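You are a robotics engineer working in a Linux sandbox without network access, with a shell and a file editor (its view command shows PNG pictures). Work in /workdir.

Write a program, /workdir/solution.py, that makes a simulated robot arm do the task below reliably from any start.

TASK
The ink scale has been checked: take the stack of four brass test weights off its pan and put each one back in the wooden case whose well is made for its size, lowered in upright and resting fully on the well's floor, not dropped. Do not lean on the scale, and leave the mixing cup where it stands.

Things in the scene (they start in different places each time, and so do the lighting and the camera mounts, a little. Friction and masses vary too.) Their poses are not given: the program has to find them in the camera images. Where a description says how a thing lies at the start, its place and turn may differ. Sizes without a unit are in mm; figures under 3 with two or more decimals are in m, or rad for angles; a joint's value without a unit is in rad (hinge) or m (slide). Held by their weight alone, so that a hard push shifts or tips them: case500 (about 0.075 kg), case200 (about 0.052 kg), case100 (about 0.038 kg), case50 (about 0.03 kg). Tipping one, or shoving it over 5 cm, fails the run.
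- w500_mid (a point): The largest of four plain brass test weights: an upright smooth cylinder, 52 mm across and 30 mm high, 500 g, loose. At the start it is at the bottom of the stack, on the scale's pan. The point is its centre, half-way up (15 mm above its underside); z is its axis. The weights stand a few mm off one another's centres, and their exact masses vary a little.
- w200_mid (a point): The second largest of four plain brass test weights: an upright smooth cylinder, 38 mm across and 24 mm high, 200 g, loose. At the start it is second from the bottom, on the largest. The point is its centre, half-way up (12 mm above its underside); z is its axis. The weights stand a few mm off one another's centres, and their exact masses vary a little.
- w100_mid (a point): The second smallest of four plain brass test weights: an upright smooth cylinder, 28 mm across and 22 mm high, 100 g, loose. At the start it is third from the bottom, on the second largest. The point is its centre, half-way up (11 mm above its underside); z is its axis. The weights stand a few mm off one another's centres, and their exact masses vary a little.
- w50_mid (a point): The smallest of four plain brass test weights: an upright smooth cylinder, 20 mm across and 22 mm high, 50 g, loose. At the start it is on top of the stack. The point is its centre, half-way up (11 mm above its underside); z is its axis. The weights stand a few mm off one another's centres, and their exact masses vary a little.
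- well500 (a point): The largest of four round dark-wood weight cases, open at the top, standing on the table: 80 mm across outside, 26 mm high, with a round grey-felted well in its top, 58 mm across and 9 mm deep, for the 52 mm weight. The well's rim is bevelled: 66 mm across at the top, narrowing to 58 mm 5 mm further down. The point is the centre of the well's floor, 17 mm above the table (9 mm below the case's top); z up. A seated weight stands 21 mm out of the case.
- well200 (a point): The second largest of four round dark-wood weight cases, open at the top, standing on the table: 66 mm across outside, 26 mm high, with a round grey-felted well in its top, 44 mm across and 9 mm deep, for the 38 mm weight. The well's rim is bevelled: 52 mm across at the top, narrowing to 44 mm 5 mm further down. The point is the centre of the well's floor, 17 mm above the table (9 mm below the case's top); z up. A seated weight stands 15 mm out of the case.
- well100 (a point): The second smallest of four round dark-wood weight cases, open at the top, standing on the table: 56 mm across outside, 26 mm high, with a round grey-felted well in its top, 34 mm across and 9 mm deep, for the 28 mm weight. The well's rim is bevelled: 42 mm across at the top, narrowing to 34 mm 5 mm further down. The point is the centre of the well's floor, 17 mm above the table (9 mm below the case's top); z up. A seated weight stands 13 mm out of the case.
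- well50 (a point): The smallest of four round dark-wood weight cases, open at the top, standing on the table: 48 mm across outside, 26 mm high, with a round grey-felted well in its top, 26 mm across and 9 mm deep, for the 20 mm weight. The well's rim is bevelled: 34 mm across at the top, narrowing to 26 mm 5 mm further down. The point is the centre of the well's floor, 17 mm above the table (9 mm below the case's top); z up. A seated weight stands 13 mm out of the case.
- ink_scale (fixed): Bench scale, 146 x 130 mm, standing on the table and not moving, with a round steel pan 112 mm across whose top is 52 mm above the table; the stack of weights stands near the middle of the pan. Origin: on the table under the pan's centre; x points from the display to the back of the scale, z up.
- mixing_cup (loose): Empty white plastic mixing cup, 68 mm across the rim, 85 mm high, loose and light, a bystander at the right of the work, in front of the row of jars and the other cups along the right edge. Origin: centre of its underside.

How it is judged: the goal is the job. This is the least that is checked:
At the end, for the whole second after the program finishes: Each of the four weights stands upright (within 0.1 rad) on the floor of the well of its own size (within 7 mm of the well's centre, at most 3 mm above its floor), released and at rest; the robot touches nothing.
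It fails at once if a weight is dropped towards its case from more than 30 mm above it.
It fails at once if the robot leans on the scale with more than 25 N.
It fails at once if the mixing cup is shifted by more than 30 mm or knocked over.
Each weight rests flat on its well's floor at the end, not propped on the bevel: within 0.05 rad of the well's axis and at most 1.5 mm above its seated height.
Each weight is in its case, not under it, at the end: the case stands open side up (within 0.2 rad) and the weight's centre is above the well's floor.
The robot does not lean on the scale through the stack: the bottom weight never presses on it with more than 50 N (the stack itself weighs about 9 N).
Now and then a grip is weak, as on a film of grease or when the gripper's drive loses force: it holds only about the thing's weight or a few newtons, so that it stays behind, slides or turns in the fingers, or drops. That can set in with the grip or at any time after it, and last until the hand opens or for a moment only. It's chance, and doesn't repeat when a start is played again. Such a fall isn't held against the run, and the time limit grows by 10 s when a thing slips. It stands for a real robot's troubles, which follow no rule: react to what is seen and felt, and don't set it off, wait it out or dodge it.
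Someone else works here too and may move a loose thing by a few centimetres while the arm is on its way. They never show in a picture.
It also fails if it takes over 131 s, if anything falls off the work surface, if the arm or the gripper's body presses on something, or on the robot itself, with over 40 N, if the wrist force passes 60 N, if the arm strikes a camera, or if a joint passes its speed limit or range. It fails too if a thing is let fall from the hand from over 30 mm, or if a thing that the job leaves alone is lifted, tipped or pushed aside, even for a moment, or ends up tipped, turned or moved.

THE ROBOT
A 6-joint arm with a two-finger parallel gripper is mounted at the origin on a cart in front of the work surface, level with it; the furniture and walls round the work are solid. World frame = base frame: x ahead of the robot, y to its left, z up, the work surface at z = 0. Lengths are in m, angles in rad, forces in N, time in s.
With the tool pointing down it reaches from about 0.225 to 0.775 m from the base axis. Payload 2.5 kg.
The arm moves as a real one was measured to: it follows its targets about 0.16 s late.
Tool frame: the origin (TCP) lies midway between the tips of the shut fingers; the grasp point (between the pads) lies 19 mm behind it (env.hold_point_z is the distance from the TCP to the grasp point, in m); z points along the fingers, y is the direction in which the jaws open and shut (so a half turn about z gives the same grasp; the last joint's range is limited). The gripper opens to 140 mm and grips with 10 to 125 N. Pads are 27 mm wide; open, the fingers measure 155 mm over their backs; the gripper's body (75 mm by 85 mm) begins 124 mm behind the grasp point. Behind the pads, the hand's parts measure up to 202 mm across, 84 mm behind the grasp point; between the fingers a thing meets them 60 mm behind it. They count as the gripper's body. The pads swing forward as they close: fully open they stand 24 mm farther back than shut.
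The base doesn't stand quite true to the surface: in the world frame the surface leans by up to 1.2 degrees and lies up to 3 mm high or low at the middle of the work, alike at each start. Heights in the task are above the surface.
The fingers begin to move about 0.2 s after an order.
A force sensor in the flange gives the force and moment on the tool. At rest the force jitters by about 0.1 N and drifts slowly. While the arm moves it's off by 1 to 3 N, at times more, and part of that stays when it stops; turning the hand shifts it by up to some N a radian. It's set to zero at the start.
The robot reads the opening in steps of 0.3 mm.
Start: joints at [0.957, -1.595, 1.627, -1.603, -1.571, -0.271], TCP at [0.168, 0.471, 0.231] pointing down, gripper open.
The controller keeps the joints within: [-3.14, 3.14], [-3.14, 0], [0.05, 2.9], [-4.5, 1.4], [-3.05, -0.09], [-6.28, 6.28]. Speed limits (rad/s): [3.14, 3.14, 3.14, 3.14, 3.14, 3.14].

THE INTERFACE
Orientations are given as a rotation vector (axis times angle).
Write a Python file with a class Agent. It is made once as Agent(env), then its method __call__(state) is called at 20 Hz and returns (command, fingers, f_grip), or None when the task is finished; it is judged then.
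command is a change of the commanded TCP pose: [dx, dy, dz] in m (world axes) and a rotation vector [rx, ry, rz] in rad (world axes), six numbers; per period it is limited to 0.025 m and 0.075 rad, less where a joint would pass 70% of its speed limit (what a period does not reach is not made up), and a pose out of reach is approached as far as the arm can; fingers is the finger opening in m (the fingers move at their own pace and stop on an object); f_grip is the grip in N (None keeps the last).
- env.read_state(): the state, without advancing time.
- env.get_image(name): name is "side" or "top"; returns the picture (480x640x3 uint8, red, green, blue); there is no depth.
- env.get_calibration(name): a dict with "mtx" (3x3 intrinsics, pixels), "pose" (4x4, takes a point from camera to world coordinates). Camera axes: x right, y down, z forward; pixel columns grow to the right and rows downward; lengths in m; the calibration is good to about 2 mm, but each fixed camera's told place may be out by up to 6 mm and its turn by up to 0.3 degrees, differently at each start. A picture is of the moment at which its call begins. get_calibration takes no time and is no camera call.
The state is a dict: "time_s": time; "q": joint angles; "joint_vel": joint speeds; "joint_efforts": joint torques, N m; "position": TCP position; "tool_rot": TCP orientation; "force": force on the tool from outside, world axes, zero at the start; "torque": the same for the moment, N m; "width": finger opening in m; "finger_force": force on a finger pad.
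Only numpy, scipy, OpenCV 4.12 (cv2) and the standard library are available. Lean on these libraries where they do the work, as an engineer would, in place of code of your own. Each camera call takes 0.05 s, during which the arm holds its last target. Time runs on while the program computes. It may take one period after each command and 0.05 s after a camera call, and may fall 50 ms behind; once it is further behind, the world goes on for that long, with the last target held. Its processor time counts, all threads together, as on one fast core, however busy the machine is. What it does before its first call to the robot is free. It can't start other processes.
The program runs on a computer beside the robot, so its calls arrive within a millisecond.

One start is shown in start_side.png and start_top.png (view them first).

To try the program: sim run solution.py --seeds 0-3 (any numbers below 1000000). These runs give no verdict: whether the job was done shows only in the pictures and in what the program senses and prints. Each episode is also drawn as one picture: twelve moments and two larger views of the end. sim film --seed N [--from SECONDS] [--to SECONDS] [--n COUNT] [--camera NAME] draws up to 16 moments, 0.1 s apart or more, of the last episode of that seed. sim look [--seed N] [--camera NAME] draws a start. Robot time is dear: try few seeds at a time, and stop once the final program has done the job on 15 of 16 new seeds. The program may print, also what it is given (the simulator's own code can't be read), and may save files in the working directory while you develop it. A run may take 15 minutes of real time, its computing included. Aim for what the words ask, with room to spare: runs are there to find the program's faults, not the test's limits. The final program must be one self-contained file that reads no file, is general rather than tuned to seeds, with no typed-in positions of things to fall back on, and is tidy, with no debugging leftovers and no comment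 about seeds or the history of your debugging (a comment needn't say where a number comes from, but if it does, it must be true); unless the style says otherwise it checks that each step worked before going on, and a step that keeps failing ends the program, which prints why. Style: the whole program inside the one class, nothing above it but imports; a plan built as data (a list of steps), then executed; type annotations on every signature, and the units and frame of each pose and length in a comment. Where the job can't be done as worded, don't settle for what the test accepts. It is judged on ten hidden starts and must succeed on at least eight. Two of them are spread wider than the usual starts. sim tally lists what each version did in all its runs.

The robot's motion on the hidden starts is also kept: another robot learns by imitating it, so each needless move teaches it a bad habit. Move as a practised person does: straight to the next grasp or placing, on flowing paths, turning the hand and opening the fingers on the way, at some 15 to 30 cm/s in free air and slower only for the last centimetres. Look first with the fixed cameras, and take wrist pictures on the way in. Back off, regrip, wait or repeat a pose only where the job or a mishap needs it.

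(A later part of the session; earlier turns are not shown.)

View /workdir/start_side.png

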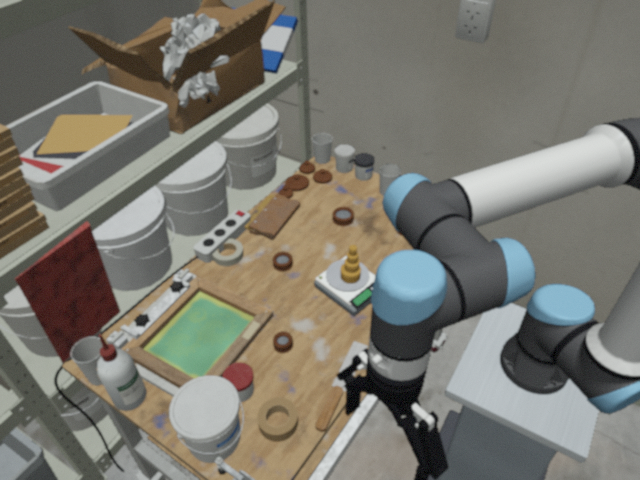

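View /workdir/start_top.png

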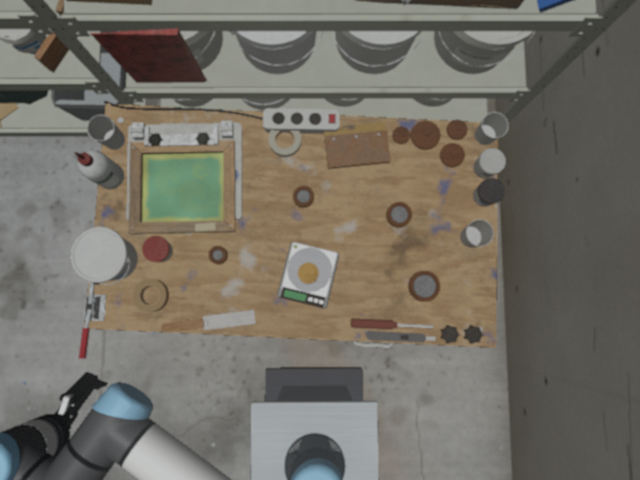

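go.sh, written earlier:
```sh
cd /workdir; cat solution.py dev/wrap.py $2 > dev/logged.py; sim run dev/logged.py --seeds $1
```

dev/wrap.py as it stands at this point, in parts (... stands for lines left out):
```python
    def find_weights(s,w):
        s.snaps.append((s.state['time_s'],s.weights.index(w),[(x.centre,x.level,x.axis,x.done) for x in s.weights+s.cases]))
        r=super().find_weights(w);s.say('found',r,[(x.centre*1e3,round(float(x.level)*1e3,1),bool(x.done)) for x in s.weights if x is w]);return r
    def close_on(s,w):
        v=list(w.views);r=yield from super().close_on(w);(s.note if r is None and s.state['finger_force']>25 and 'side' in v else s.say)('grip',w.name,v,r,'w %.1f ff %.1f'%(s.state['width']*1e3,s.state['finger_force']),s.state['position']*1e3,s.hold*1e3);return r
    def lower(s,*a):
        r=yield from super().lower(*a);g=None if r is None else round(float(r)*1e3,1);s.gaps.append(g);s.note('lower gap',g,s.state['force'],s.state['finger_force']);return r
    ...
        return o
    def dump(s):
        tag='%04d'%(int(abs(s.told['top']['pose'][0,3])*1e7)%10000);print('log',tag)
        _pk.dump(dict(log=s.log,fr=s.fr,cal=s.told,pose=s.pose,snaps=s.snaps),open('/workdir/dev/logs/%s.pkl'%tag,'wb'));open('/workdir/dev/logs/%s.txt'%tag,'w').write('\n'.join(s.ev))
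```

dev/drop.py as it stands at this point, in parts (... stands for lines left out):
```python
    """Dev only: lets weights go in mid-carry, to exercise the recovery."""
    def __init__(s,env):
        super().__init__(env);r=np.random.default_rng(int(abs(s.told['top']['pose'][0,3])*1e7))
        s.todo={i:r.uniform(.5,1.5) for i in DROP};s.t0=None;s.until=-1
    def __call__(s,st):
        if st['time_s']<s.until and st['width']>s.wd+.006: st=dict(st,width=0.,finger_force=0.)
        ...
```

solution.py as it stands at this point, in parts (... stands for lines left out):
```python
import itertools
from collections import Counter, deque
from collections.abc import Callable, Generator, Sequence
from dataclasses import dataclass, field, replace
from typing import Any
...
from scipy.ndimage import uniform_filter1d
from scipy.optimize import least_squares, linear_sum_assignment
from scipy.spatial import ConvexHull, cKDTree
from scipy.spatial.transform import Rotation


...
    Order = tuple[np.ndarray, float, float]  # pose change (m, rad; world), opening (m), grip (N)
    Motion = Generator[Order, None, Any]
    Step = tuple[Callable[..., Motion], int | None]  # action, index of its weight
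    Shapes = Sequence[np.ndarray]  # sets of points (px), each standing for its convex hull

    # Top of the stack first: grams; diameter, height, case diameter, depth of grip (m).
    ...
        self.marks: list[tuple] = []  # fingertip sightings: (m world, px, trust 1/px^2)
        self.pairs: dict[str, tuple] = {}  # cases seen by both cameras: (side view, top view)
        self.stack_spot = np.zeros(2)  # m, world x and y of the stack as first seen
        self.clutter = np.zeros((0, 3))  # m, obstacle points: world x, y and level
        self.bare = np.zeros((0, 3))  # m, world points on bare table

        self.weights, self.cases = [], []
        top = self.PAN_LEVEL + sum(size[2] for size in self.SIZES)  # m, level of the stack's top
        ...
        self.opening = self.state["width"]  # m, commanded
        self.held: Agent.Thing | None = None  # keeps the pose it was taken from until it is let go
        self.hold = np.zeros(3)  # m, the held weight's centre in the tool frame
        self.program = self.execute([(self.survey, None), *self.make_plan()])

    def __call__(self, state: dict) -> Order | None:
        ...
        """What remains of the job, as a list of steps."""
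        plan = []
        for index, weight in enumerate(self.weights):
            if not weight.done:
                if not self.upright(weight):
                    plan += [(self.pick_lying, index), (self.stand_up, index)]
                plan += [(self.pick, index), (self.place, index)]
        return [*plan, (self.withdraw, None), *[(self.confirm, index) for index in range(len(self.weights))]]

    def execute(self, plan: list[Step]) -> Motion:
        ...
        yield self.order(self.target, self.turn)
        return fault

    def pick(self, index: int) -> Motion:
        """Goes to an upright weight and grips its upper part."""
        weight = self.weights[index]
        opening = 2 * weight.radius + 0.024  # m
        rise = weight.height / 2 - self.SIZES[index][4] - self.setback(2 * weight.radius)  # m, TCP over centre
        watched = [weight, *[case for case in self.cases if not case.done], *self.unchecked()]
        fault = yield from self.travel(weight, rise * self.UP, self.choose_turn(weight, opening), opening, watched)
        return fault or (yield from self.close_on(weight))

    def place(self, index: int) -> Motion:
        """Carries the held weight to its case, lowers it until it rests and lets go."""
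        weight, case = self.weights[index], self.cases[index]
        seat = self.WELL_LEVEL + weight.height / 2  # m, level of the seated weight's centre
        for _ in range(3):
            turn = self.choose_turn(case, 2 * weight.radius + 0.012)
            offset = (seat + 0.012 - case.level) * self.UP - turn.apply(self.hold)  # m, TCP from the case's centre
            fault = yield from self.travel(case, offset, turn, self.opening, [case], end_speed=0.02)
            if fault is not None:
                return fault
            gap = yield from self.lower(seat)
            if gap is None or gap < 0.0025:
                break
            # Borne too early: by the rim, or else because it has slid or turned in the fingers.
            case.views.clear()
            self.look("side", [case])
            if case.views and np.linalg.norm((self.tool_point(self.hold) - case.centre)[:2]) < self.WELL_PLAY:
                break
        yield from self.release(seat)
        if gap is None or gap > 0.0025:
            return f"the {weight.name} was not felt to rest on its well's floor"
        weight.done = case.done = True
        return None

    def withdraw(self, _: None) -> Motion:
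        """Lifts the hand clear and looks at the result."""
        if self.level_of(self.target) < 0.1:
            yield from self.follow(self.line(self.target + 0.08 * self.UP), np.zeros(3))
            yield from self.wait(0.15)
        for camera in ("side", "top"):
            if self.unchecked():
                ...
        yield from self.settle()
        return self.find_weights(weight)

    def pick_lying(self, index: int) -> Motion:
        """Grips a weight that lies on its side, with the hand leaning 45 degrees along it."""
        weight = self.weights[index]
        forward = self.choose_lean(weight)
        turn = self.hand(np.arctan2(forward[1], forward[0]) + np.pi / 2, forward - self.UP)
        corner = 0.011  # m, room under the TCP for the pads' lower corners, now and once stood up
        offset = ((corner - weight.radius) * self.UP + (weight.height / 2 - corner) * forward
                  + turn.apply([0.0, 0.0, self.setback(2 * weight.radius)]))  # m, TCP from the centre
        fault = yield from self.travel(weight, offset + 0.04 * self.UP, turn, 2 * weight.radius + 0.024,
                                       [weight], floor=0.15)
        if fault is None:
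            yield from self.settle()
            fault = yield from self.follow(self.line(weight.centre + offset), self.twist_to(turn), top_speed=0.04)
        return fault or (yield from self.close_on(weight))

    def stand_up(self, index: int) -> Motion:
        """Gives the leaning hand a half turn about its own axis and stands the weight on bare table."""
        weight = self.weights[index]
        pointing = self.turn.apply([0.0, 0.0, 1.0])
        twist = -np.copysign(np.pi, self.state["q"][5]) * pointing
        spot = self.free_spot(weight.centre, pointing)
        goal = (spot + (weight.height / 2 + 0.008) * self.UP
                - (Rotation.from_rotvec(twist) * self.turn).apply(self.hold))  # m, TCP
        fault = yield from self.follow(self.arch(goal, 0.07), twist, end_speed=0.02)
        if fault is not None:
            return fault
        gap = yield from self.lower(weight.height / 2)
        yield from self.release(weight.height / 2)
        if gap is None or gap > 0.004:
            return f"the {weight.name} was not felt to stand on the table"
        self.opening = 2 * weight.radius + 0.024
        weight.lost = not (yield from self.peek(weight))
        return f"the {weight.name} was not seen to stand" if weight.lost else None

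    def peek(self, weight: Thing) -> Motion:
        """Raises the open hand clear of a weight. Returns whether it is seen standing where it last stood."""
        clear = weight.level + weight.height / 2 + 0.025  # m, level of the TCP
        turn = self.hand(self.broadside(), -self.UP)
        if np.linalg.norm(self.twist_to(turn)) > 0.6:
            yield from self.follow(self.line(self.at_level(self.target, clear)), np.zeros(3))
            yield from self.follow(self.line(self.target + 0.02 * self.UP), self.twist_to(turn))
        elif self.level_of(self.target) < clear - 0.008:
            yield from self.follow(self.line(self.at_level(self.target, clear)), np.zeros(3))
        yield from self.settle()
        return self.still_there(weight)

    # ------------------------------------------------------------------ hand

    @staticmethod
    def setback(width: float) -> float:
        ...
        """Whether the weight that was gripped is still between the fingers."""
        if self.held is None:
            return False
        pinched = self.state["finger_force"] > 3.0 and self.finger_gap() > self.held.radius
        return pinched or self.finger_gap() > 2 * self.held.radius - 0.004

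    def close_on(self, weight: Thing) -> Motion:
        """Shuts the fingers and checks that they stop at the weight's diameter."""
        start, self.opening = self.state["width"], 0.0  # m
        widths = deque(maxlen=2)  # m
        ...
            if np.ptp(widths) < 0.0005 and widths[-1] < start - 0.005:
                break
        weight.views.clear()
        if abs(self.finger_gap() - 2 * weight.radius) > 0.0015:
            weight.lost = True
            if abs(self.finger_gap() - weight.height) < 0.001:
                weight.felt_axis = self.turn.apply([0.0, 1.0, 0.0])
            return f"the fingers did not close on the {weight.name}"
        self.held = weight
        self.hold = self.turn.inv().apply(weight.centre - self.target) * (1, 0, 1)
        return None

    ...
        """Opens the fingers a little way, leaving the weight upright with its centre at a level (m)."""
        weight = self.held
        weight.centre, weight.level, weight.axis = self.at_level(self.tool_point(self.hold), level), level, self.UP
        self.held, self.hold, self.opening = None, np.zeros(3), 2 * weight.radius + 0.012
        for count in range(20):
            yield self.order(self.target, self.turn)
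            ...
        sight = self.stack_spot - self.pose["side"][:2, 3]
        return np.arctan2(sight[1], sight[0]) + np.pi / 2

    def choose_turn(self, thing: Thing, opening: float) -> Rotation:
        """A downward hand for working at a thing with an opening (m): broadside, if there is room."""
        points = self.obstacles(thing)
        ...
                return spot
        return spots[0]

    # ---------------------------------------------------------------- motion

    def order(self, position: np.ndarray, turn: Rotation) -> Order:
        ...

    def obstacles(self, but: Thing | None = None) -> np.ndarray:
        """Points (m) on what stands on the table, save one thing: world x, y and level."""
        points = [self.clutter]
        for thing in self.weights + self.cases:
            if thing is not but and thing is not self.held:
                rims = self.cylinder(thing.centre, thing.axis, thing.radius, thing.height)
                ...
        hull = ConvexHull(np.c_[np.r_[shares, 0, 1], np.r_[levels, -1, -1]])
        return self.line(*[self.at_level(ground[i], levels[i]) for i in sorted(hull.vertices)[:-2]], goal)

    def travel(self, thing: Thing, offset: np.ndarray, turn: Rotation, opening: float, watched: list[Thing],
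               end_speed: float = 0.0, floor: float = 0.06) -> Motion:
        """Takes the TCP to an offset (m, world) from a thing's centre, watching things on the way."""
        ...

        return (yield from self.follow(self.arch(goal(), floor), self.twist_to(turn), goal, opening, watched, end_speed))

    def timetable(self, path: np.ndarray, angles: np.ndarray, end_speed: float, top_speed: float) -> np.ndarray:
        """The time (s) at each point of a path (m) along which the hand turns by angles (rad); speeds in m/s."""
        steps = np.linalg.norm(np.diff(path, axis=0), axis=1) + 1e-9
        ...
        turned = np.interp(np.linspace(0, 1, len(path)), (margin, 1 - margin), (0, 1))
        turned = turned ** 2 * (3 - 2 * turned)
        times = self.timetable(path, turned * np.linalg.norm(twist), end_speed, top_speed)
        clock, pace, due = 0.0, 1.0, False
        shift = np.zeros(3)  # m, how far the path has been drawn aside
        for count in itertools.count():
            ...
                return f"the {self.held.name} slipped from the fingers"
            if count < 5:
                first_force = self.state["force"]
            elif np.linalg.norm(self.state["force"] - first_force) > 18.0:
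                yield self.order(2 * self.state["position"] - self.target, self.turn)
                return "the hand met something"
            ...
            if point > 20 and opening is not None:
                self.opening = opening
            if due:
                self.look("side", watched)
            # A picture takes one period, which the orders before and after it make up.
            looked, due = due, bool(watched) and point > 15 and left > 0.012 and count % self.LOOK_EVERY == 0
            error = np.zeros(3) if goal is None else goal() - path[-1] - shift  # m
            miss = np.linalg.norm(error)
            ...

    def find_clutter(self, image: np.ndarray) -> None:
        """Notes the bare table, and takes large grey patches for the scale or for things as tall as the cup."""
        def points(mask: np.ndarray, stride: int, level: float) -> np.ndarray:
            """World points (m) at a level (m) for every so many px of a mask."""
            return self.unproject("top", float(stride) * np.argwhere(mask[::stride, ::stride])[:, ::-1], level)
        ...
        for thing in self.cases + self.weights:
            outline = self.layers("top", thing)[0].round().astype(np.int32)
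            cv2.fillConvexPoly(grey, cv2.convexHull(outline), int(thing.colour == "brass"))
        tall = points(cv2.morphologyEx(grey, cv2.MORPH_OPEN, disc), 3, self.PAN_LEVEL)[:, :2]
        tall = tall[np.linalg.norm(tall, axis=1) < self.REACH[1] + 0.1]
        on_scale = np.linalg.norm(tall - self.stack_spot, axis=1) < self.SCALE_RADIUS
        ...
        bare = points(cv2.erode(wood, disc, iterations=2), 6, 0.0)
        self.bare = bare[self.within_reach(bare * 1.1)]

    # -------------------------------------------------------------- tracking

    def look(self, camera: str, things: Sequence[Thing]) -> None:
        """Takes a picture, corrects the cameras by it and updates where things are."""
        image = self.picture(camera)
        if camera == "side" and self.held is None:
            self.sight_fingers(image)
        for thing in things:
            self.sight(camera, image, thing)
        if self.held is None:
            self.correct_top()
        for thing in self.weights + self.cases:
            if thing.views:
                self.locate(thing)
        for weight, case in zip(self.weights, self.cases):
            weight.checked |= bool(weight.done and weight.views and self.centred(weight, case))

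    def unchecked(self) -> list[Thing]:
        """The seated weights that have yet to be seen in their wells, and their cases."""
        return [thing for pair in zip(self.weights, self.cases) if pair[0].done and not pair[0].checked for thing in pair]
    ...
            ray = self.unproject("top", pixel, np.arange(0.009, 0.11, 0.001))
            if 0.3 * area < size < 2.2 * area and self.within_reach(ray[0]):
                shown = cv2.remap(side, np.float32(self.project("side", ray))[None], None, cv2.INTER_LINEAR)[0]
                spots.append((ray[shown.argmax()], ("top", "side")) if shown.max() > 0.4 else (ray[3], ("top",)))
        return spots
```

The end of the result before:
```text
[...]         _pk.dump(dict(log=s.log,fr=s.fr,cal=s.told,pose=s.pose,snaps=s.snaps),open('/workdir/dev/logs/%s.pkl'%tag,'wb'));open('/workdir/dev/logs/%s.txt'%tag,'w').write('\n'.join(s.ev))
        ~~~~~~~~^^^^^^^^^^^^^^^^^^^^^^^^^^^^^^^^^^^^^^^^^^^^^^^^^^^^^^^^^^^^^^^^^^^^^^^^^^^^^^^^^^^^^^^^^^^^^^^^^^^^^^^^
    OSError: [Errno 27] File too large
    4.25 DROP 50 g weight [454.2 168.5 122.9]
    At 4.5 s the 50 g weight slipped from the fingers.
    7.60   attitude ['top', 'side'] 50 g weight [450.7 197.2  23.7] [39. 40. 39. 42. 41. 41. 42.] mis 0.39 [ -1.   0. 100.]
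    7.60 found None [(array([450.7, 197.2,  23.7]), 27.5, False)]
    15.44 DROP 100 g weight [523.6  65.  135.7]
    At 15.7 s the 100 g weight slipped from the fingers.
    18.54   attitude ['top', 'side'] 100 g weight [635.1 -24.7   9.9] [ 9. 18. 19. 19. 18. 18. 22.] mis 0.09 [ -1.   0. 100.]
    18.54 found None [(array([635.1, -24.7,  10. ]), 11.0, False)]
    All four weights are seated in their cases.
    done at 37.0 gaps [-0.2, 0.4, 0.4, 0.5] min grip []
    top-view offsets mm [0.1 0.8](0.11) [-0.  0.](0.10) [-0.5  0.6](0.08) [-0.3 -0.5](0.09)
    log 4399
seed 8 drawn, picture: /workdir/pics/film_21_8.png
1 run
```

```bash
cd /workdir; rm -f dev/logs/4399.pkl; sed -i "s/_pk.dump(dict(log=s.log,fr=s.fr,/_pk.dump(dict(log=s.log,fr=[f for i,f in enumerate(s.fr) if i%(len(s.fr)\/\/60+1)==0 or abs(f[1]['joint_vel']).max()<.02],/" dev/wrap.py; sed -i 's/DROP=(0,1)/DROP=(0,1,2)/; s/r.uniform(.5,1.5)/r.uniform(.45,1.1)/' dev/drop.py; bash dev/go.sh 9-12 dev/drop.py
```

```text
seed 9: ran (56.65 s, 0.65 s of it while the program computed)
  peaks (forces smoothed over 0.04 s; joint_speed as a share of its limit): {'wrist_N': 10.13, 'joint_speed': 0.49}; upsets: ['case500 was moved 22 mm at 44.1 s']
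  printed:
    3.92 DROP 50 g weight [471.1   8.2 163. ]
    At 4.2 s the 50 g weight slipped from the fingers.
    6.47   attitude ['top', 'side'] 50 g weight [ 514.3 -135.7    7.6] [21. 25. 27. 14. 14. 14. 19.] mis 0.14 [-32.  95.  -1.]
    6.47 found None [(array([ 514.3, -135.7,    7.5]), 10.0, False)]
    19.85   attitude ['side'] 50 g weight [ 509.5 -131.8    8.5] [16. 24. 24. 25. 19. 20. 21.] mis 0.16 [ -1.   0. 100.]
    27.30 DROP 100 g weight [456.7 -40.5 135.3]
    At 27.6 s the 100 g weight slipped from the fingers.
    29.75   attitude ['top', 'side'] 100 g weight [ 454.7 -222.4    8.1] [ 9. 18. 17. 20. 16. 16. 20.] mis 0.09 [ -1.   0. 100.]
    29.75 found None [(array([ 454.7, -222.4,    7.9]), 11.0, False)]
    38.54 DROP 200 g weight [494.9 138.9  83.4]
    At 38.8 s the 200 g weight slipped from the fingers.
    41.89   attitude ['top', 'side'] 200 g weight [498.8 157.   24.8] [17. 24. 24. 25. 26. 28. 28.] mis 0.17 [ -1.   0. 100.]
    41.89 found None [(array([498.8, 157. ,  24.8]), 27.9, False)]
    All four weights are seated in their cases.
    done at 52.6 gaps [-0.0, 0.3, 0.2, -0.6, 0.6] min grip []
    top-view offsets mm [-0.1 -0.5](0.10) [-0.2 -0.3](0.10) [0.3 0.9](0.10) [-0.1 -0.3](0.09)
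    log 9277
seed 10: ran (71.63 s, 0.58 s of it while the program computed)
  peaks (forces smoothed over 0.04 s; joint_speed as a share of its limit): {'wrist_N': 10.66, 'joint_speed': 0.46}
  printed:
    4.40 DROP 50 g weight [ 453.8 -120.4  148.1]
    At 4.7 s the 50 g weight slipped from the fingers.
    6.85   attitude ['top', 'side'] 50 g weight [ 429.6 -218.7    7.4] [37. 40. 29. 29. 29. 29. 46.] mis 0.29 [18. 98.  0.]
    6.85 found None [(array([ 429.6, -218.7,    6.5]), 10.0, False)]
    20.83   attitude ['side'] 50 g weight [ 477.9 -181.5    8.1] [17. 23. 24. 19. 18. 19. 20.] mis 0.17 [ -1.   0. 100.]
    27.93 DROP 100 g weight [520.8 -98.2 134.3]
    At 28.2 s the 100 g weight slipped from the fingers.
    30.83   attitude ['top', 'side'] 100 g weight [ 551.2 -141.3   11.8] [26. 20. 20. 20. 13. 13. 13.] mis 0.13 [-64.  77.  -1.]
    30.83 found None [(array([ 551.2, -141.3,   12.1]), 14.0, False)]
    44.41   attitude ['side'] 100 g weight [ 526.8 -152.1    8.7] [14. 15. 15. 15. 16. 16. 17.] mis 0.14 [ -1.   0. 100.]
    51.66 DROP 200 g weight [540.5 -43.2 113.7]
    At 51.9 s the 200 g weight slipped from the fingers.
    54.96   attitude ['top', 'side'] 200 g weight [665.6 -40.8  10. ] [ 7. 16. 16. 15. 17. 19. 22.] mis 0.07 [ -1.   0. 100.]
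    54.96 found None [(array([665.6, -40.8,  11.5]), 12.0, False)]
    All four weights are seated in their cases.
    done at 67.7 gaps [-1.6, 0.4, -1.4, 0.5, 0.5, 0.5] min grip []
    top-view offsets mm [-0.6 -0.2](0.08) [-0.8  0.7](0.06) [ 0.2 -0.4](0.07) [-0.8  1. ](0.08)
    log 9902
seed 11: stopped at 10.37 s: the force at the wrist passed 60 N (10.37 s, 0.15 s of it while the program computed)
  peaks (forces smoothed over 0.04 s; joint_speed as a share of its limit): {'wrist_N': 62.36, 'joint_speed': 0.48}
  printed:
    4.05 DROP 50 g weight [492.  -15.2 155.8]
    At 4.3 s the 50 g weight slipped from the fingers.
    6.80   attitude ['top'] 50 g weight [527.4   9.2   8.5] [30. 25. 21. 20. 21. 26. 25.] mis 0.20 [35. 94.  0.]
    6.80 found None [(array([527.4,   9.2,   7.5]), 10.0, False)]
seed 12: ran (72.27 s, 0.92 s of it while the program computed)
  peaks (forces smoothed over 0.04 s; joint_speed as a share of its limit): {'wrist_N': 8.91, 'joint_speed': 0.52}
  printed:
    4.18 DROP 50 g weight [483.3 151.2 140.7]
    At 4.5 s the 50 g weight slipped from the fingers.
    7.68   attitude ['top', 'side'] 50 g weight [491.  167.8   7.2] [21. 26. 20. 14. 14. 14. 31.] mis 0.14 [  4. 100.  -0.]
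    7.68 found None [(array([491. , 167.8,   6.8]), 10.0, False)]
    21.57   attitude ['side'] 50 g weight [585.    7.7   9.3] [23. 34. 31. 34. 25. 25. 25.] mis 0.23 [ -1.   0. 100.]
    28.77 DROP 100 g weight [458.   55.4 140.8]
    At 29.0 s the 100 g weight slipped from the fingers.
    31.43   attitude ['top', 'side'] 100 g weight [641.4 -99.6  11. ] [12. 19. 19. 18. 19. 19. 18.] mis 0.12 [ -1.   0. 100.]
    31.43 found None [(array([641.4, -99.6,  10.2]), 11.0, False)]
    41.50 DROP 200 g weight [460.1  56.3 116.3]
    At 41.8 s the 200 g weight slipped from the fingers.
    44.30   attitude ['top', 'side'] 200 g weight [591.6   0.3  17.8] [30. 10. 31. 33. 27. 10. 10.] mis 0.10 [-94.  33.  -1.]
    44.30 found None [(array([591.6,   0.3,  17.4]), 19.0, False)]
    58.49   attitude ['side'] 200 g weight [682.   26.6  11.6] [ 8. 25. 24. 23. 27. 27. 27.] mis 0.08 [ -1.   0. 100.]
    All four weights are seated in their cases.
    done at 68.8 gaps [1.5, 0.3, 0.4, 0.9, 0.5, 0.6] min grip []
    top-view offsets mm [-0.1  0.9](0.09) [-0.4  0.7](0.06) [ 0.2 -0.3](0.07) [-0.1 -0.3](0.07)
    log 5391
seed 9 drawn, picture: /workdir/pics/film_25_9.png
seed 10 drawn, picture: /workdir/pics/film_25_10.png
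seed 11 drawn, picture: /workdir/pics/film_25_11.png
seed 12 drawn, picture: /workdir/pics/film_25_12.png
4 run
```

View /workdir/pics/film_25_11.png

View /workdir/pics/film_25_12.png

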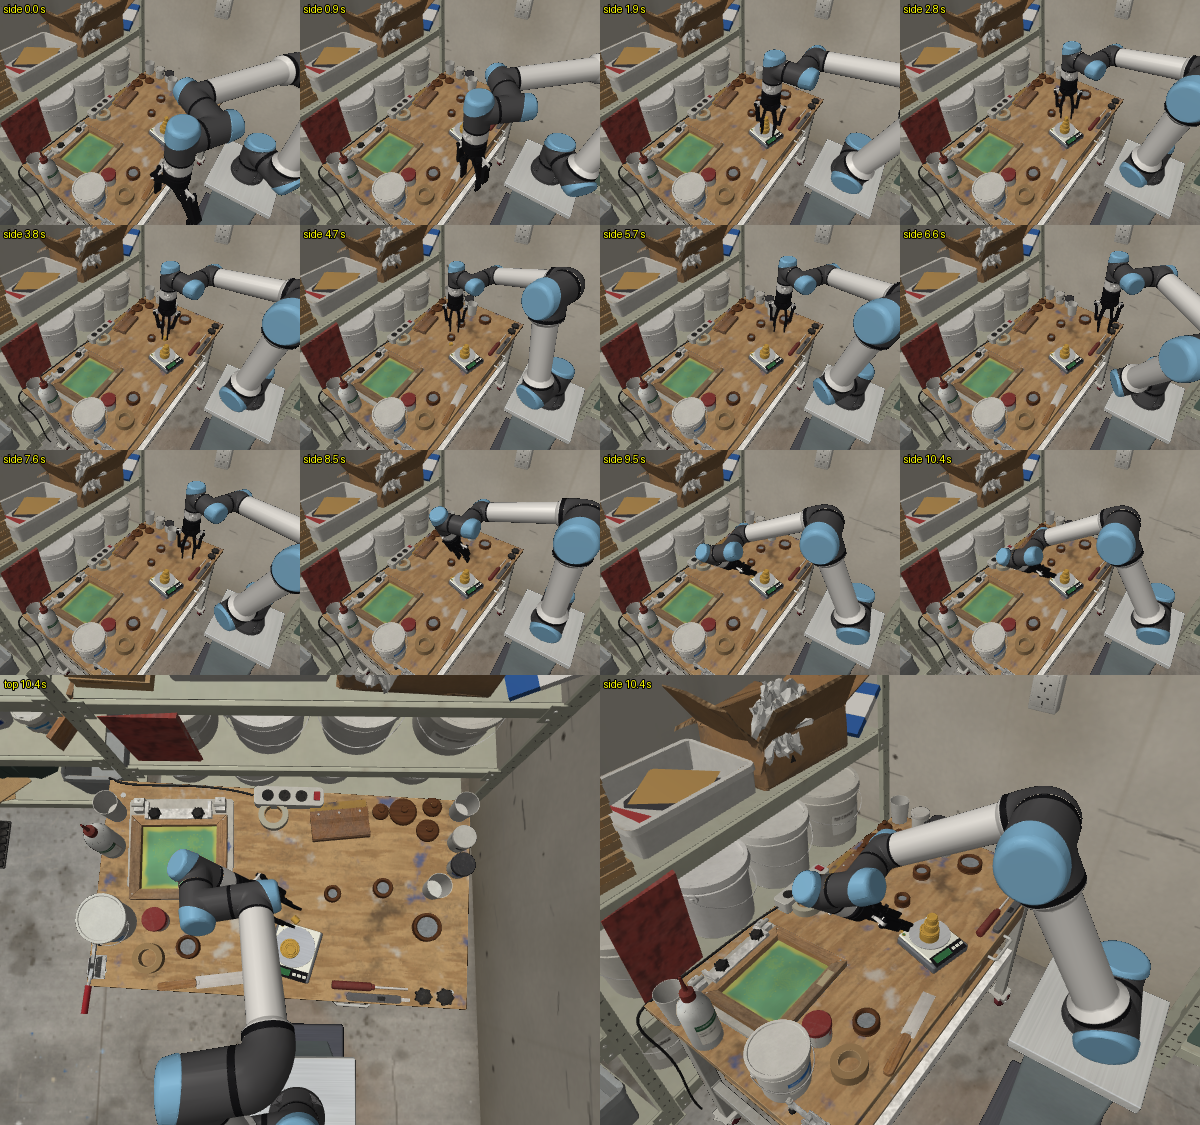

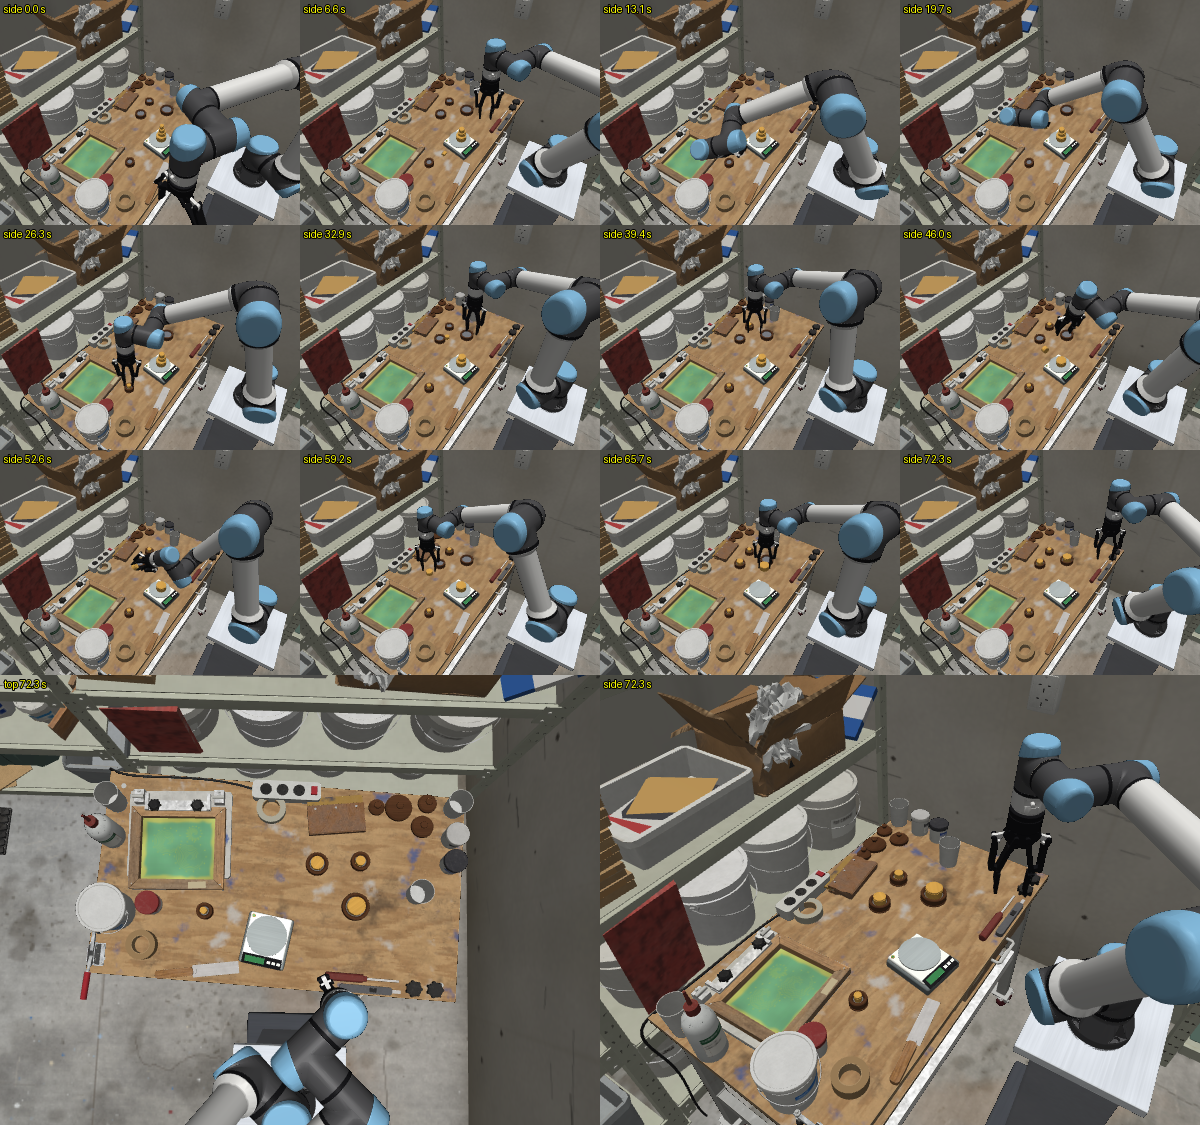

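```bash
cd /workdir; python3 - <<'E'
s=open('solution.py').read()
def rep(a,b):
    global s
    assert s.count(a)==1,(s.count(a),a); s=s.replace(a,b)
def between(a,b,new):
    global s
    i=s.index(a);j=s.index(b,i) if b else len(s);s=s[:i]+new+s[j:]
rep("from scipy.spatial.transform","from scipy.spatial.distance import cdist\nfrom scipy.spatial.transform")
rep('''    Shapes = Seq''','''    Grasp = tuple[np.ndarray, Rotation, float]  # TCP from a thing's centre (m, world), tool to world, opening (m)
    Shapes = Seq''')
rep('''        self.clutter = np.zeros((0, 3))  # m, obstacle points: world x, y and level
        self.bare = np.zeros((0, 3))  # m, world points on bare table
''','''        self.tall = np.zeros((0, 0), np.uint8)  # mask in the top picture: the scale, the cups and the like
        self.clutter = np.zeros((0, 2))  # px in the top picture, on and round those
        self.bare = np.zeros((0, 2))  # px in the top picture, on bare table
''')
rep('''        self.program = self.exe''','''        self.girth = 0.0  # m, the held weight's size between the fingers
        self.program = self.exe''')
between("            if not weight.done:\n","        return [*plan",'''            if weight.done:
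                continue
            if not self.upright(weight):
                if self.choose_lean(weight)[0] < 0.004:
                    return [*plan, (self.move_clear, index)]
                plan += [(self.pick_lying, index), (self.stand_up, index)]
            plan += [(self.pick, index), (self.place, index)]
''')
between("    def pick(","    def withdraw",'''    def pick(self, index: int) -> Motion:
        """Goes to an upright weight and grips its upper part."""
        weight = self.weights[index]
        width = 2 * weight.radius  # m
        rise = weight.height / 2 - self.SIZES[index][4] - self.setback(width)  # m, TCP over the centre
        room, grasp = self.roomiest(weight, self.downward_grasps(rise, [(yaw, width) for yaw in self.yaws()]))
        if room < 0.008:
            fault = yield from self.creep_to(weight, grasp)
        else:
            watched = [weight, *[case for case in self.cases if not case.done], *self.unchecked()]
            fault = yield from self.travel(weight, grasp, watched)
        return fault or (yield from self.close_on(weight, width))

    def place(self, index: int) -> Motion:
        """Carries the held weight to its case, lowers it until it rests and lets go."""
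        weight, case = self.weights[index], self.cases[index]
        seat = self.WELL_LEVEL + weight.height / 2  # m, level of the seated weight's centre
        for _ in range(3):
            turns = [self.hand(yaw, -self.UP) for yaw in self.yaws()]
            offset, turn, _ = self.roomiest(case, [((seat - case.level) * self.UP - turn.apply(self.hold), turn,
                                                    self.girth + 0.012) for turn in turns])[1]
            fault = yield from self.travel(case, (offset + 0.012 * self.UP, turn, 0.0), [case], end_speed=0.02)
            if fault is not None:
                return fault
            gap = yield from self.lower(seat)
            seated = gap is not None and gap < 0.0025
            if seated or not self.holding():
                break
            # Either the case is not where it was, or the weight has slid or turned in the fingers.
            case.views.clear()
            self.look("side", [case])
            if case.views and np.linalg.norm((self.tool_point(self.hold) - case.centre)[:2]) < self.WELL_PLAY:
                break
        yield from self.release(seat)
        weight.done = case.done = seated
        return None if seated else f"the {weight.name} was not felt to rest on its well's floor"

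''')
between("    def pick_lying(","    def peek",'''    def pick_lying(self, index: int) -> Motion:
        """Grips a weight that lies on its side, with the hand leaning 45 degrees along it."""
        weight = self.weights[index]
        fault = yield from self.creep_to(weight, self.choose_lean(weight)[1])
        return fault or (yield from self.close_on(weight, 2 * weight.radius))

    def stand_up(self, index: int) -> Motion:
        """Gives the leaning hand a half turn about its own axis and stands the weight on bare table."""
        weight = self.weights[index]
        twist = self.turn.apply([0.0, 0.0, -np.copysign(np.pi, self.state["q"][5])])
        fault = yield from self.set_down(twist, weight.height / 2, Rotation.from_rotvec(twist) * self.turn)
        if fault is None:
            self.opening = 2 * weight.radius + 0.024
            weight.lost = not (yield from self.peek(weight))
        return fault or (f"the {weight.name} was not seen to stand" if weight.lost else None)

    def move_clear(self, index: int) -> Motion:
        """Takes a lying weight from above, out of a place with no room to lean, and lays it in the open."""
        weight = self.weights[index]
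        along = np.arctan2(weight.axis[1], weight.axis[0])  # rad from world x
        grasp = self.roomiest(weight, self.downward_grasps(
            -0.005, [(along, weight.height), (along + np.pi / 2, 2 * weight.radius)]))[1]
        by_ends = abs(grasp[1].apply([0.0, 1.0, 0.0]) @ weight.axis) > 0.7
        fault = yield from self.creep_to(weight, grasp)
        fault = fault or (yield from self.close_on(weight, weight.height if by_ends else 2 * weight.radius))
        if fault is None:
            lean = self.hand(along + np.pi / 2, np.copysign(1.0, weight.axis[1]) * weight.axis - self.UP)
            fault = yield from self.set_down(np.zeros(3), weight.radius, lean)
        weight.lost = True
        return fault or f"the {weight.name} had to be moved into the open"

    def set_down(self, twist: np.ndarray, level: float, lean: Rotation) -> Motion:
        """Turns the held weight by a twist (rad, world) and leaves it on bare table, its centre at a level (m).

        The spot has room for a hand that is turned to lean (tool to world).
        """
        weight = self.held
        turn = Rotation.from_rotvec(twist) * self.turn
        goal = self.free_spot(weight.centre, lean) + (level + 0.008) * self.UP - turn.apply(self.hold)  # m, TCP
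        fault = yield from self.follow(self.arch(goal, 0.07), twist, end_speed=0.02)
        if fault is not None:
            return fault
        gap = yield from self.lower(level)
        yield from self.release(level)
        weight.lost = gap is None or gap > 0.004
        return f"the {weight.name} was not felt to rest on the table" if weight.lost else None

''')
rep("self.finger_gap() > self.held.radius\n","self.finger_gap() > self.girth / 2\n")
rep("self.finger_gap() > 2 * self.held.radius - 0.004","self.finger_gap() > self.girth - 0.004")
rep('''    def close_on(self, weight: Thing) -> Motion:
        """Shuts the fingers and checks that they stop at the weight's diameter."""''','''    def close_on(self, weight: Thing, width: float) -> Motion:
        """Shuts the fingers and checks that they stop at the weight's width (m)."""''')
rep("abs(self.finger_gap() - 2 * weight.radius) > 0.0015","abs(self.finger_gap() - width) > 0.0015")
rep("        self.held = weight\n","        self.held, self.girth = weight, width\n")
rep("None, np.zeros(3), 2 * weight.radius + 0.012","None, np.zeros(3), self.girth + 0.012")
between("    def choose_turn(","    # ---------------------------------------------------------------- motion",'''    def yaws(self) -> np.ndarray:
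        """Yaws (rad from world x) to try for the jaw axis, broadside first."""
        return self.broadside() + np.array(sorted(np.linspace(-np.pi / 2, np.pi / 2, 12, endpoint=False), key=abs))

    def downward_grasps(self, rise: float, ways: Sequence[tuple[float, float]]) -> Iterator[Grasp]:
        """Grasps with the TCP a rise (m) over a weight's centre, for each yaw (rad) and width (m); best first."""
        for spare, aside in ((0.024, 0.0), (0.012, 0.0), (0.012, 0.006), (0.012, -0.006)):  # m
            for yaw, width in ways:
                turn = self.hand(yaw, -self.UP)
                yield rise * self.UP + turn.apply([aside, 0.0, 0.0]), turn, width + spare

    def choose_lean(self, weight: Thing) -> tuple[float, Grasp]:
        """The best grasp that leans along a lying weight, and its room (m)."""
        corner = 0.011  # m, left under the TCP for the pads' lower corners, both now and once it stands
        grasps = []
        for spare, way in itertools.product((0.024, 0.012), (1.0, -1.0)):
            forward = way * np.copysign(1.0, weight.axis[1]) * weight.axis  # the arm on the right, out of view
            turn = self.hand(np.arctan2(forward[1], forward[0]) + np.pi / 2, forward - self.UP)
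            offset = ((corner - weight.radius) * self.UP + (weight.height / 2 - corner) * forward
                      + turn.apply([0.0, 0.0, self.setback(2 * weight.radius)]))
            grasps.append((offset, turn, 2 * weight.radius + spare))
        return self.roomiest(weight, grasps)

    def roomiest(self, thing: Thing, grasps: Iterable[Grasp]) -> tuple[float, Grasp]:
        """The first grasp at a thing with ample room round the hand, or else the one with most; and that room (m)."""
        points, tried = self.obstacles(thing), []
        for grasp in grasps:
            tried.append((self.room(thing.centre + grasp[0], grasp[1], grasp[2], points), grasp))
            if tried[-1][0] > 0.015:
                break
        return tried[np.argmax([room for room, _ in tried])]

    def room(self, tcp: np.ndarray, turn: Rotation, opening: float, points: np.ndarray) -> float:
        """The least room (m) round a hand at a pose (m, world) with an opening (m), among obstacle points."""
        back = np.arange(0.0, 0.26, 0.012)  # m behind the TCP
        half_x = np.interp(back, (0.07, 0.13, 0.14), (0.0135, 0.018, 0.04))  # m, tool frame
        half_y = np.interp(back, (0.03, 0.06, 0.07, 0.14, 0.15),
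                           (*(opening / 2 + np.array([0.0075, 0.012, 0.031])), 0.068, 0.043))  # m, tool frame
        skin = tcp + turn.apply(np.vstack([np.c_[x * half_x, y * half_y, -back]
                                           for x, y in itertools.product((-1, 0, 1), (-1, -0.6, 0.6, 1))]))
        levels = self.level_of(skin)
        points = points[(points[:, 2] > levels.min()) & (np.linalg.norm(points[:, :2] - tcp[:2], axis=1) < 0.25)]
        room = np.maximum(cdist(skin[:, :2], points[:, :2]), levels[:, None] - points[:, 2]).min(initial=0.05)
        wrist = tcp - turn.apply([0.0, 0.0, self.WRIST])
        if np.linalg.norm((wrist - tcp)[:2]) < 0.1:
            return room
        reach = np.hypot(*wrist[:2])  # m; a leaning wrist must stay within reach and over the table
        return min(room, reach - self.REACH[0] - 0.04, self.REACH[1] - reach, 0.5 - abs(wrist[1]))

    def free_spot(self, near: np.ndarray, turn: Rotation) -> np.ndarray:
        """The point (m, world) of bare table nearest to another that has room for a hand so turned."""
        points, spots = self.obstacles(), self.unproject("top", self.bare, 0.0)
        spots = spots[self.within_reach(1.1 * spots)]
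        spots = spots[np.argsort(np.linalg.norm(spots - near, axis=1))[:150]]
        return next((spot for spot in spots if self.room(spot + 0.011 * self.UP, turn, 0.08, points) > 0.02), spots[0])

''')
rep("Callable, Generator, Sequence","Callable, Generator, Iterable, Iterator, Sequence")
rep('''        points = [self.clutter]
''','''        tall = self.unproject("top", self.clutter, self.PAN_LEVEL)[:, :2]
        on_scale = np.linalg.norm(tall - self.stack_spot, axis=1) < self.SCALE_RADIUS
        points = [np.c_[tall, np.where(on_scale, self.PAN_LEVEL, self.CUP_LEVEL)]]
''')
between("    def travel(","    def timetable",'''    def travel(self, thing: Thing, grasp: Grasp, watched: Sequence[Thing],
               end_speed: float = 0.0, floor: float = 0.06) -> Motion:
        """Takes the hand to a grasp at a thing, above a level (m) and watching things on the way."""
        offset, turn, opening = grasp

        def goal() -> np.ndarray:
            return thing.centre + offset

        path = self.arch(goal(), floor)
        return (yield from self.follow(path, self.twist_to(turn), goal, opening, watched, end_speed))

    def creep_to(self, weight: Thing, grasp: Grasp) -> Motion:
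        """Takes the hand to an awkward grasp: high over the table, then down at a feeling pace."""
        offset, turn, opening = grasp
        fault = yield from self.travel(weight, (offset + 0.05 * self.UP, turn, opening), [weight], floor=0.14)
        if fault is None:
            yield from self.settle()
            fault = yield from self.follow(self.line(weight.centre + offset), self.twist_to(turn), top_speed=0.02)
        return fault

''')
rep('''first_force) > 18.0:''','''first_force) > 3.0 + 55.0 * top_speed:  # noise grows with speed''')
rep('''            if due:
                self.look("side", watched)
''','''            if due:
                seen = self.look(camera, watched)
                camera = "top" if camera == "side" and self.held is not None and not seen else "side"
''')
rep("clock, pace, due = 0.0, 1.0, False",'clock, pace, due, camera = 0.0, 1.0, False, "side"')
rep('''things: Sequence[Thing]) -> None:
        """Takes a picture, corrects the cameras by it and updates where things are."""''','''things: Sequence[Thing]) -> bool:
        """Takes a picture, corrects the cameras by it and updates where things are. Returns whether all showed."""''')
rep('''        for thing in things:
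            self.sight(camera, image, thing)
''','''        seen = [self.sight(camera, image, thing) for thing in things]
''')
rep("weight.views and self.centred(weight, case))\n","weight.views and self.centred(weight, case))\n        return all(seen)\n")
between("        def points(mask","        disc = ",'''        def grid(mask: np.ndarray) -> np.ndarray:
            """Every sixth px of a mask, each way."""
            return 6.0 * np.argwhere(mask[::6, ::6])[:, ::-1]

''')
between("        tall = points(cv2.morph","    # -------------------------------------------------------------- tracking",'''        self.tall = grey & cv2.dilate(cv2.morphologyEx(grey, cv2.MORPH_OPEN, disc), np.ones((7, 7)))
        contours = cv2.findContours(self.tall, cv2.RETR_LIST, cv2.CHAIN_APPROX_NONE)[0]
        pixels = np.vstack([grid(self.tall), *[contour[::2, 0] for contour in contours]])
        self.clutter = pixels[self.within_reach(0.9 * self.unproject("top", pixels, self.PAN_LEVEL))]
        wood = np.uint8((np.abs(image / self.TABLE_COLOUR - 1) < 0.25).all(2))
        self.bare = grid(cv2.erode(wood, disc, iterations=2))

''')
rep('''                spots.append((ray[shown.argmax()], ("top", "side")) if shown.max() > 0.4 else (ray[3], ("top",)))
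''','''                support = self.PAN_LEVEL * self.tall[int(pixel[1]), int(pixel[0])]  # m, if only the top one sees it
                spots.append((ray[shown.argmax()], ("top", "side")) if shown.max() > 0.4
                             else (self.unproject("top", pixel, support + weight.height / 2), ("top",)))
''')
open('solution.py','w').write(s)
E
sed -i 's/def close_on(s,w):/def close_on(s,w,wd):/; s/super().close_on(w);/super().close_on(w,wd);/' dev/wrap.py
cat >> dev/wrap.py <<'E'
    def roomiest(s,t,g):
        r=super().roomiest(t,g);dy=np.degrees(np.arctan2(*r[1][1].apply([0,1,0])[1::-1])-s.broadside())
        if r[0]<.015 or abs((dy+90)%180-90)>5: s.say('  room',t.name,'%.1f yaw %.0f open %.0f'%(r[0]*1e3,(dy+90)%180-90,r[1][2]*1e3))
        return r
E
bash dev/go.sh 11 dev/drop.py;bash dev/go.sh 13-15 dev/drop.py
```

```text
seed 11: ran (54.08 s, 1.13 s of it while the program computed)
  peaks (forces smoothed over 0.04 s; joint_speed as a share of its limit): {'wrist_N': 7.84, 'joint_speed': 0.48}
  printed:
    4.00 DROP 50 g weight [492.3 -15.2 155.7]
    At 4.2 s the 50 g weight slipped from the fingers.
    6.75   attitude ['top', 'side'] 50 g weight [554.8 -53.9   8.7] [42. 52. 52. 49. 47. 45. 46.] mis 0.42 [ -1.   0. 100.]
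    6.75 found None [(array([554.8, -53.9,   9. ]), 11.0, False)]
    14.74 DROP 100 g weight [463.  -10.8 139.8]
    At 15.1 s the 100 g weight slipped from the fingers.
    17.44   attitude ['top', 'side'] 100 g weight [530.  -52.6  16.3] [63. 52. 55. 59. 60. 59. 59.] mis 0.52 [90. 44.  1.]
    17.44 found None [(array([530. , -52.6,  16.3]), 18.7, False)]
    17.44   room 100 g weight 10.8 yaw 89 open 40
    17.44   room 100 g weight 10.8 yaw 89 open 40
    24.46 grip 100 g weight ['side'] the fingers did not close on the 100 g weight w 19.9 ff 31.2 [527.1 -50.9  13. ] [0. 0. 0.]
    At 24.5 s the fingers did not close on the 100 g weight.
    28.71   attitude ['top', 'side'] 100 g weight [527.4 -50.1  20.4] [68. 60. 63. 68. 65. 66. 69.] mis 0.60 [90. 44.  1.]
    28.71 found None [(array([527.4, -50.1,  20.4]), 22.8, False)]
    28.71   room 100 g weight 8.0 yaw 90 open 40
    28.71   room 100 g weight 8.0 yaw 90 open 40
    35.73 grip 100 g weight [] the fingers did not close on the 100 g weight w 19.9 ff 31.0 [527.2 -50.2  17.1] [0. 0. 0.]
    At 35.7 s the fingers did not close on the 100 g weight.
    40.03   attitude ['top', 'side'] 100 g weight [528.7 -49.2  19. ] [66. 58. 60. 64. 62. 62. 66.] mis 0.58 [90. 44.  1.]
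    40.03 found None [(array([528.7, -49.2,  19. ]), 21.4, False)]
    40.03   room 100 g weight 9.3 yaw 89 open 40
    40.03   room 100 g weight 9.3 yaw 89 open 40
    47.07 grip 100 g weight ['side'] the fingers did not close on the 100 g weight w 19.9 ff 31.0 [526.9 -44.5  15.7] [0. 0. 0.]
    At 47.1 s the fingers did not close on the 100 g weight.
    51.32   attitude ['top', 'side'] 100 g weight [520.1 -42.1  33.2] [70. 67. 70. 67. 68. 69. 72.] mis 0.67 [37. 93.  0.]
    51.32 found the 100 g weight could not be found within reach [(array([527.1, -44.3,  18.9]), 21.4, False)]
    At 51.3 s the 100 g weight could not be found within reach.
    51.98   attitude ['top', 'side'] 100 g weight [519.8 -40.1  36.5] [70. 68. 68. 66. 68. 68. 72.] mis 0.66 [33. 95.  0.]
    51.98 found the 100 g weight could not be found within reach [(array([527.1, -44.3,  18.9]), 21.4, False)]
    Giving up: the 100 g weight could not be found within reach.
    done at 52.0 gaps [0.3] min grip []
    top-view offsets mm [0.9 1.1](0.09) [-95.6 192.4](0.34) [  -3.2 -283.4](0.36) [-65.3 380.6](0.08)
    log 7337
seed 11 drawn, picture: /workdir/pics/film_26_11.png
1 run
seed 13: ran (48.77 s, 0.72 s of it while the program computed)
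  peaks (forces smoothed over 0.04 s; joint_speed as a share of its limit): {'wrist_N': 8.1, 'joint_speed': 0.46}; upsets: ['case500 was moved 32 mm at 4.4 s']
  printed:
    4.02 DROP 50 g weight [500.7  74.6 163.3]
    At 4.3 s the 50 g weight slipped from the fingers.
    6.97   attitude ['top', 'side'] 50 g weight [617.6  11.8  10.1] [21. 29. 27. 27. 24. 24. 24.] mis 0.21 [ -1.   0. 100.]
    6.97 found None [(array([617.6,  11.8,   9.7]), 11.0, False)]
    6.97   room 50 g weight 5.6 yaw -60 open 32
    At 12.5 s the hand met something.
    15.47   attitude ['side'] 50 g weight [617.8  11.1   9.7] [26. 33. 32. 32. 28. 28. 29.] mis 0.26 [ -1.   0. 100.]
    15.47   room 50 g weight 5.6 yaw -60 open 32
    At 20.5 s the hand met something.
    23.49   attitude ['side'] 50 g weight [617.8  11.6   9.7] [25. 33. 32. 33. 28. 28. 28.] mis 0.25 [ -1.   0. 100.]
    23.49   room 50 g weight 5.6 yaw -60 open 32
    At 28.6 s the hand met something.
    31.51   attitude ['side'] 50 g weight [617.7  11.6   9.7] [26. 34. 33. 33. 29. 29. 29.] mis 0.26 [ -1.   0. 100.]
    31.51   room 50 g weight 5.5 yaw -60 open 32
    At 36.6 s the hand met something.
    39.46   attitude ['side'] 50 g weight [617.8  11.7   9.7] [25. 34. 32. 32. 28. 28. 28.] mis 0.25 [ -1.   0. 100.]
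    39.46   room 50 g weight 5.5 yaw -60 open 32
    Giving up: the hand met something.
    done at 44.5 gaps [] min grip []
    top-view offsets mm [-30.9  -8.9](0.13) [ -19.2 -247.7](0.23) [ 24.6 248. ](0.21) [-133.9  291.4](0.09)
    log 4321
seed 14: ran (70.0 s, 0.75 s of it while the program computed)
  peaks (forces smoothed over 0.04 s; joint_speed as a share of its limit): {'wrist_N': 7.21, 'joint_speed': 0.45}
  printed:
    4.27 DROP 50 g weight [475.9 -68.1 155.6]
    At 4.5 s the 50 g weight slipped from the fingers.
    6.72   attitude ['top', 'side'] 50 g weight [ 468.5 -224.9    7.9] [37. 39. 28. 27. 27. 28. 30.] mis 0.27 [14. 99.  0.]
    6.72 found None [(array([ 468.5, -224.9,    7.1]), 10.0, False)]
    6.72   room 50 g weight 17.4 yaw -34 open 44
    6.72   room 50 g weight 17.4 yaw -34 open 44
    22.12   attitude ['side'] 50 g weight [ 419.5 -372.6    7.6] [13. 22. 22. 15. 15. 16. 26.] mis 0.13 [ -1.   0. 100.]
    29.52 DROP 100 g weight [480.  120.3 118.6]
    At 29.8 s the 100 g weight slipped from the fingers.
    32.88   attitude ['top', 'side'] 100 g weight [473.8 270.2   8.9] [ 9. 17. 18. 19. 15. 16. 18.] mis 0.09 [ -1.   0. 100.]
    32.88 found None [(array([473.8, 270.2,   7.4]), 11.0, False)]
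    42.31 DROP 200 g weight [ 536.2 -136.2   97.7]
    At 42.6 s the 200 g weight slipped from the fingers.
    45.36   attitude ['top', 'side'] 200 g weight [ 567.6 -207.8   31.5] [17. 27. 28. 28. 27. 28. 29.] mis 0.17 [ -1.   0. 100.]
    45.36 found None [(array([ 567.6, -207.8,   31.5]), 33.1, False)]
    At 55.5 s the 200 g weight was not felt to rest on its well's floor.
    All four weights are seated in their cases.
    done at 66.0 gaps [-0.1, 0.3, 0.4, None, None, None, 0.5, 0.8] min grip []
    top-view offsets mm [-0.7  0.4](0.07) [-0.9  0.7](0.09) [ 0.3 -1.7](0.08) [-0.3 -0.7](0.08)
    log 5610
seed 15: ran (100.58 s, 1.68 s of it while the program computed)
  peaks (forces smoothed over 0.04 s; joint_speed as a share of its limit): {'wrist_N': 13.68, 'joint_speed': 0.47}
  printed:
    3.75 DROP 50 g weight [477.4  36.3 163. ]
    At 4.0 s the 50 g weight slipped from the fingers.
    6.30   attitude ['top', 'side'] 50 g weight [518.4 -97.4   7.5] [31. 38. 38. 26. 26. 26. 30.] mis 0.26 [-25.  97.  -0.]
    6.30 found None [(array([518.4, -97.4,   7.5]), 10.0, False)]
    6.30   room 50 g weight 3.0 yaw -14 open 44
    6.30   room 50 g weight 16.1 yaw -14 open 32
    At 14.4 s the 50 g weight had to be moved into the open.
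    16.88   attitude ['top', 'side'] 50 g weight [459.3 -60.3   7. ] [22. 33. 32. 17. 17. 17. 26.] mis 0.17 [-23.  97.  -0.]
    16.88 found None [(array([459.3, -60.3,   6.7]), 10.0, False)]
    16.88   room 50 g weight 18.3 yaw -15 open 44
    16.88   room 50 g weight 18.3 yaw -15 open 44
    31.84   attitude ['side'] 50 g weight [459.5 -58.7   7.7] [26. 36. 36. 32. 30. 31. 36.] mis 0.26 [ -1.   0. 100.]
    39.69 DROP 100 g weight [579.1  11.4 108.2]
    At 39.9 s the 100 g weight slipped from the fingers.
    42.99   attitude ['top', 'side'] 100 g weight [625.8  -5.1  25.7] [30. 32. 32. 34. 33. 32. 32.] mis 0.30 [ -1.   0. 100.]
    42.99 found None [(array([625.8,  -5.1,  25.7]), 26.9, False)]
    51.10 DROP 200 g weight [464.3 177.4 103.4]
    At 51.4 s the 200 g weight slipped from the fingers.
    54.60   attitude ['top', 'side'] 200 g weight [436.3 300.7  16. ] [48. 40. 22. 22. 22. 22. 40.] mis 0.22 [34. 94.  0.]
    54.60 found None [(array([436.3, 300.7,  14.8]), 19.0, False)]
    54.60   room 200 g weight 16.1 yaw -48 open 62
    54.60   room 200 g weight 16.1 yaw -48 open 62
    At 59.9 s the hand met something.
    63.71   attitude ['top', 'side'] 200 g weight [436.8 301.8  14.4] [47. 40. 23. 23. 23. 23. 40.] mis 0.23 [32. 95.  0.]
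    63.71 found None [(array([436.8, 301.8,  14.8]), 19.0, False)]
    63.71   room 200 g weight 18.1 yaw -48 open 62
    63.71   room 200 g weight 18.1 yaw -48 open 62
    At 68.8 s the hand met something.
    72.63   attitude ['top', 'side'] 200 g weight [436.8 303.   14.5] [45. 38. 22. 22. 22. 22. 42.] mis 0.22 [34. 94.  0.]
    72.63 found None [(array([436.8, 303. ,  14.8]), 19.0, False)]
    72.63   room 200 g weight 17.0 yaw -49 open 62
    72.63   room 200 g weight 17.0 yaw -49 open 62
    At 78.1 s the hand met something.
    81.99   attitude ['top', 'side'] 200 g weight [436.7 303.8  14.2] [44. 37. 21. 21. 21. 22. 40.] mis 0.21 [33. 94.  0.]
    81.99 found None [(array([436.7, 303.8,  14.8]), 19.0, False)]
    81.99   room 200 g weight 18.4 yaw -48 open 62
    81.99   room 200 g weight 18.4 yaw -48 open 62
    At 87.2 s the hand met something.
    90.95   attitude ['top', 'side'] 200 g weight [436.6 304.3  14.6] [44. 37. 21. 21. 21. 22. 40.] mis 0.21 [33. 94.  0.]
    90.95 found None [(array([436.6, 304.3,  14.8]), 19.0, False)]
    90.95   room 200 g weight 18.2 yaw -48 open 62
    90.95   room 200 g weight 18.2 yaw -48 open 62
    Giving up: the hand met something.
    done at 96.1 gaps [0.0, -0.4, 0.4, -0.9] min grip []
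    top-view offsets mm [-0.5  0.5](0.06) [-0.6  0.7](0.09) [  -7.4 -112.9](0.21) [-18.3 210.9](0.09)
    log 5861
seed 13 drawn, picture: /workdir/pics/film_29_13.png
seed 14 drawn, picture: /workdir/pics/film_29_14.png
seed 15 drawn, picture: /workdir/pics/film_29_15.png
3 run
```

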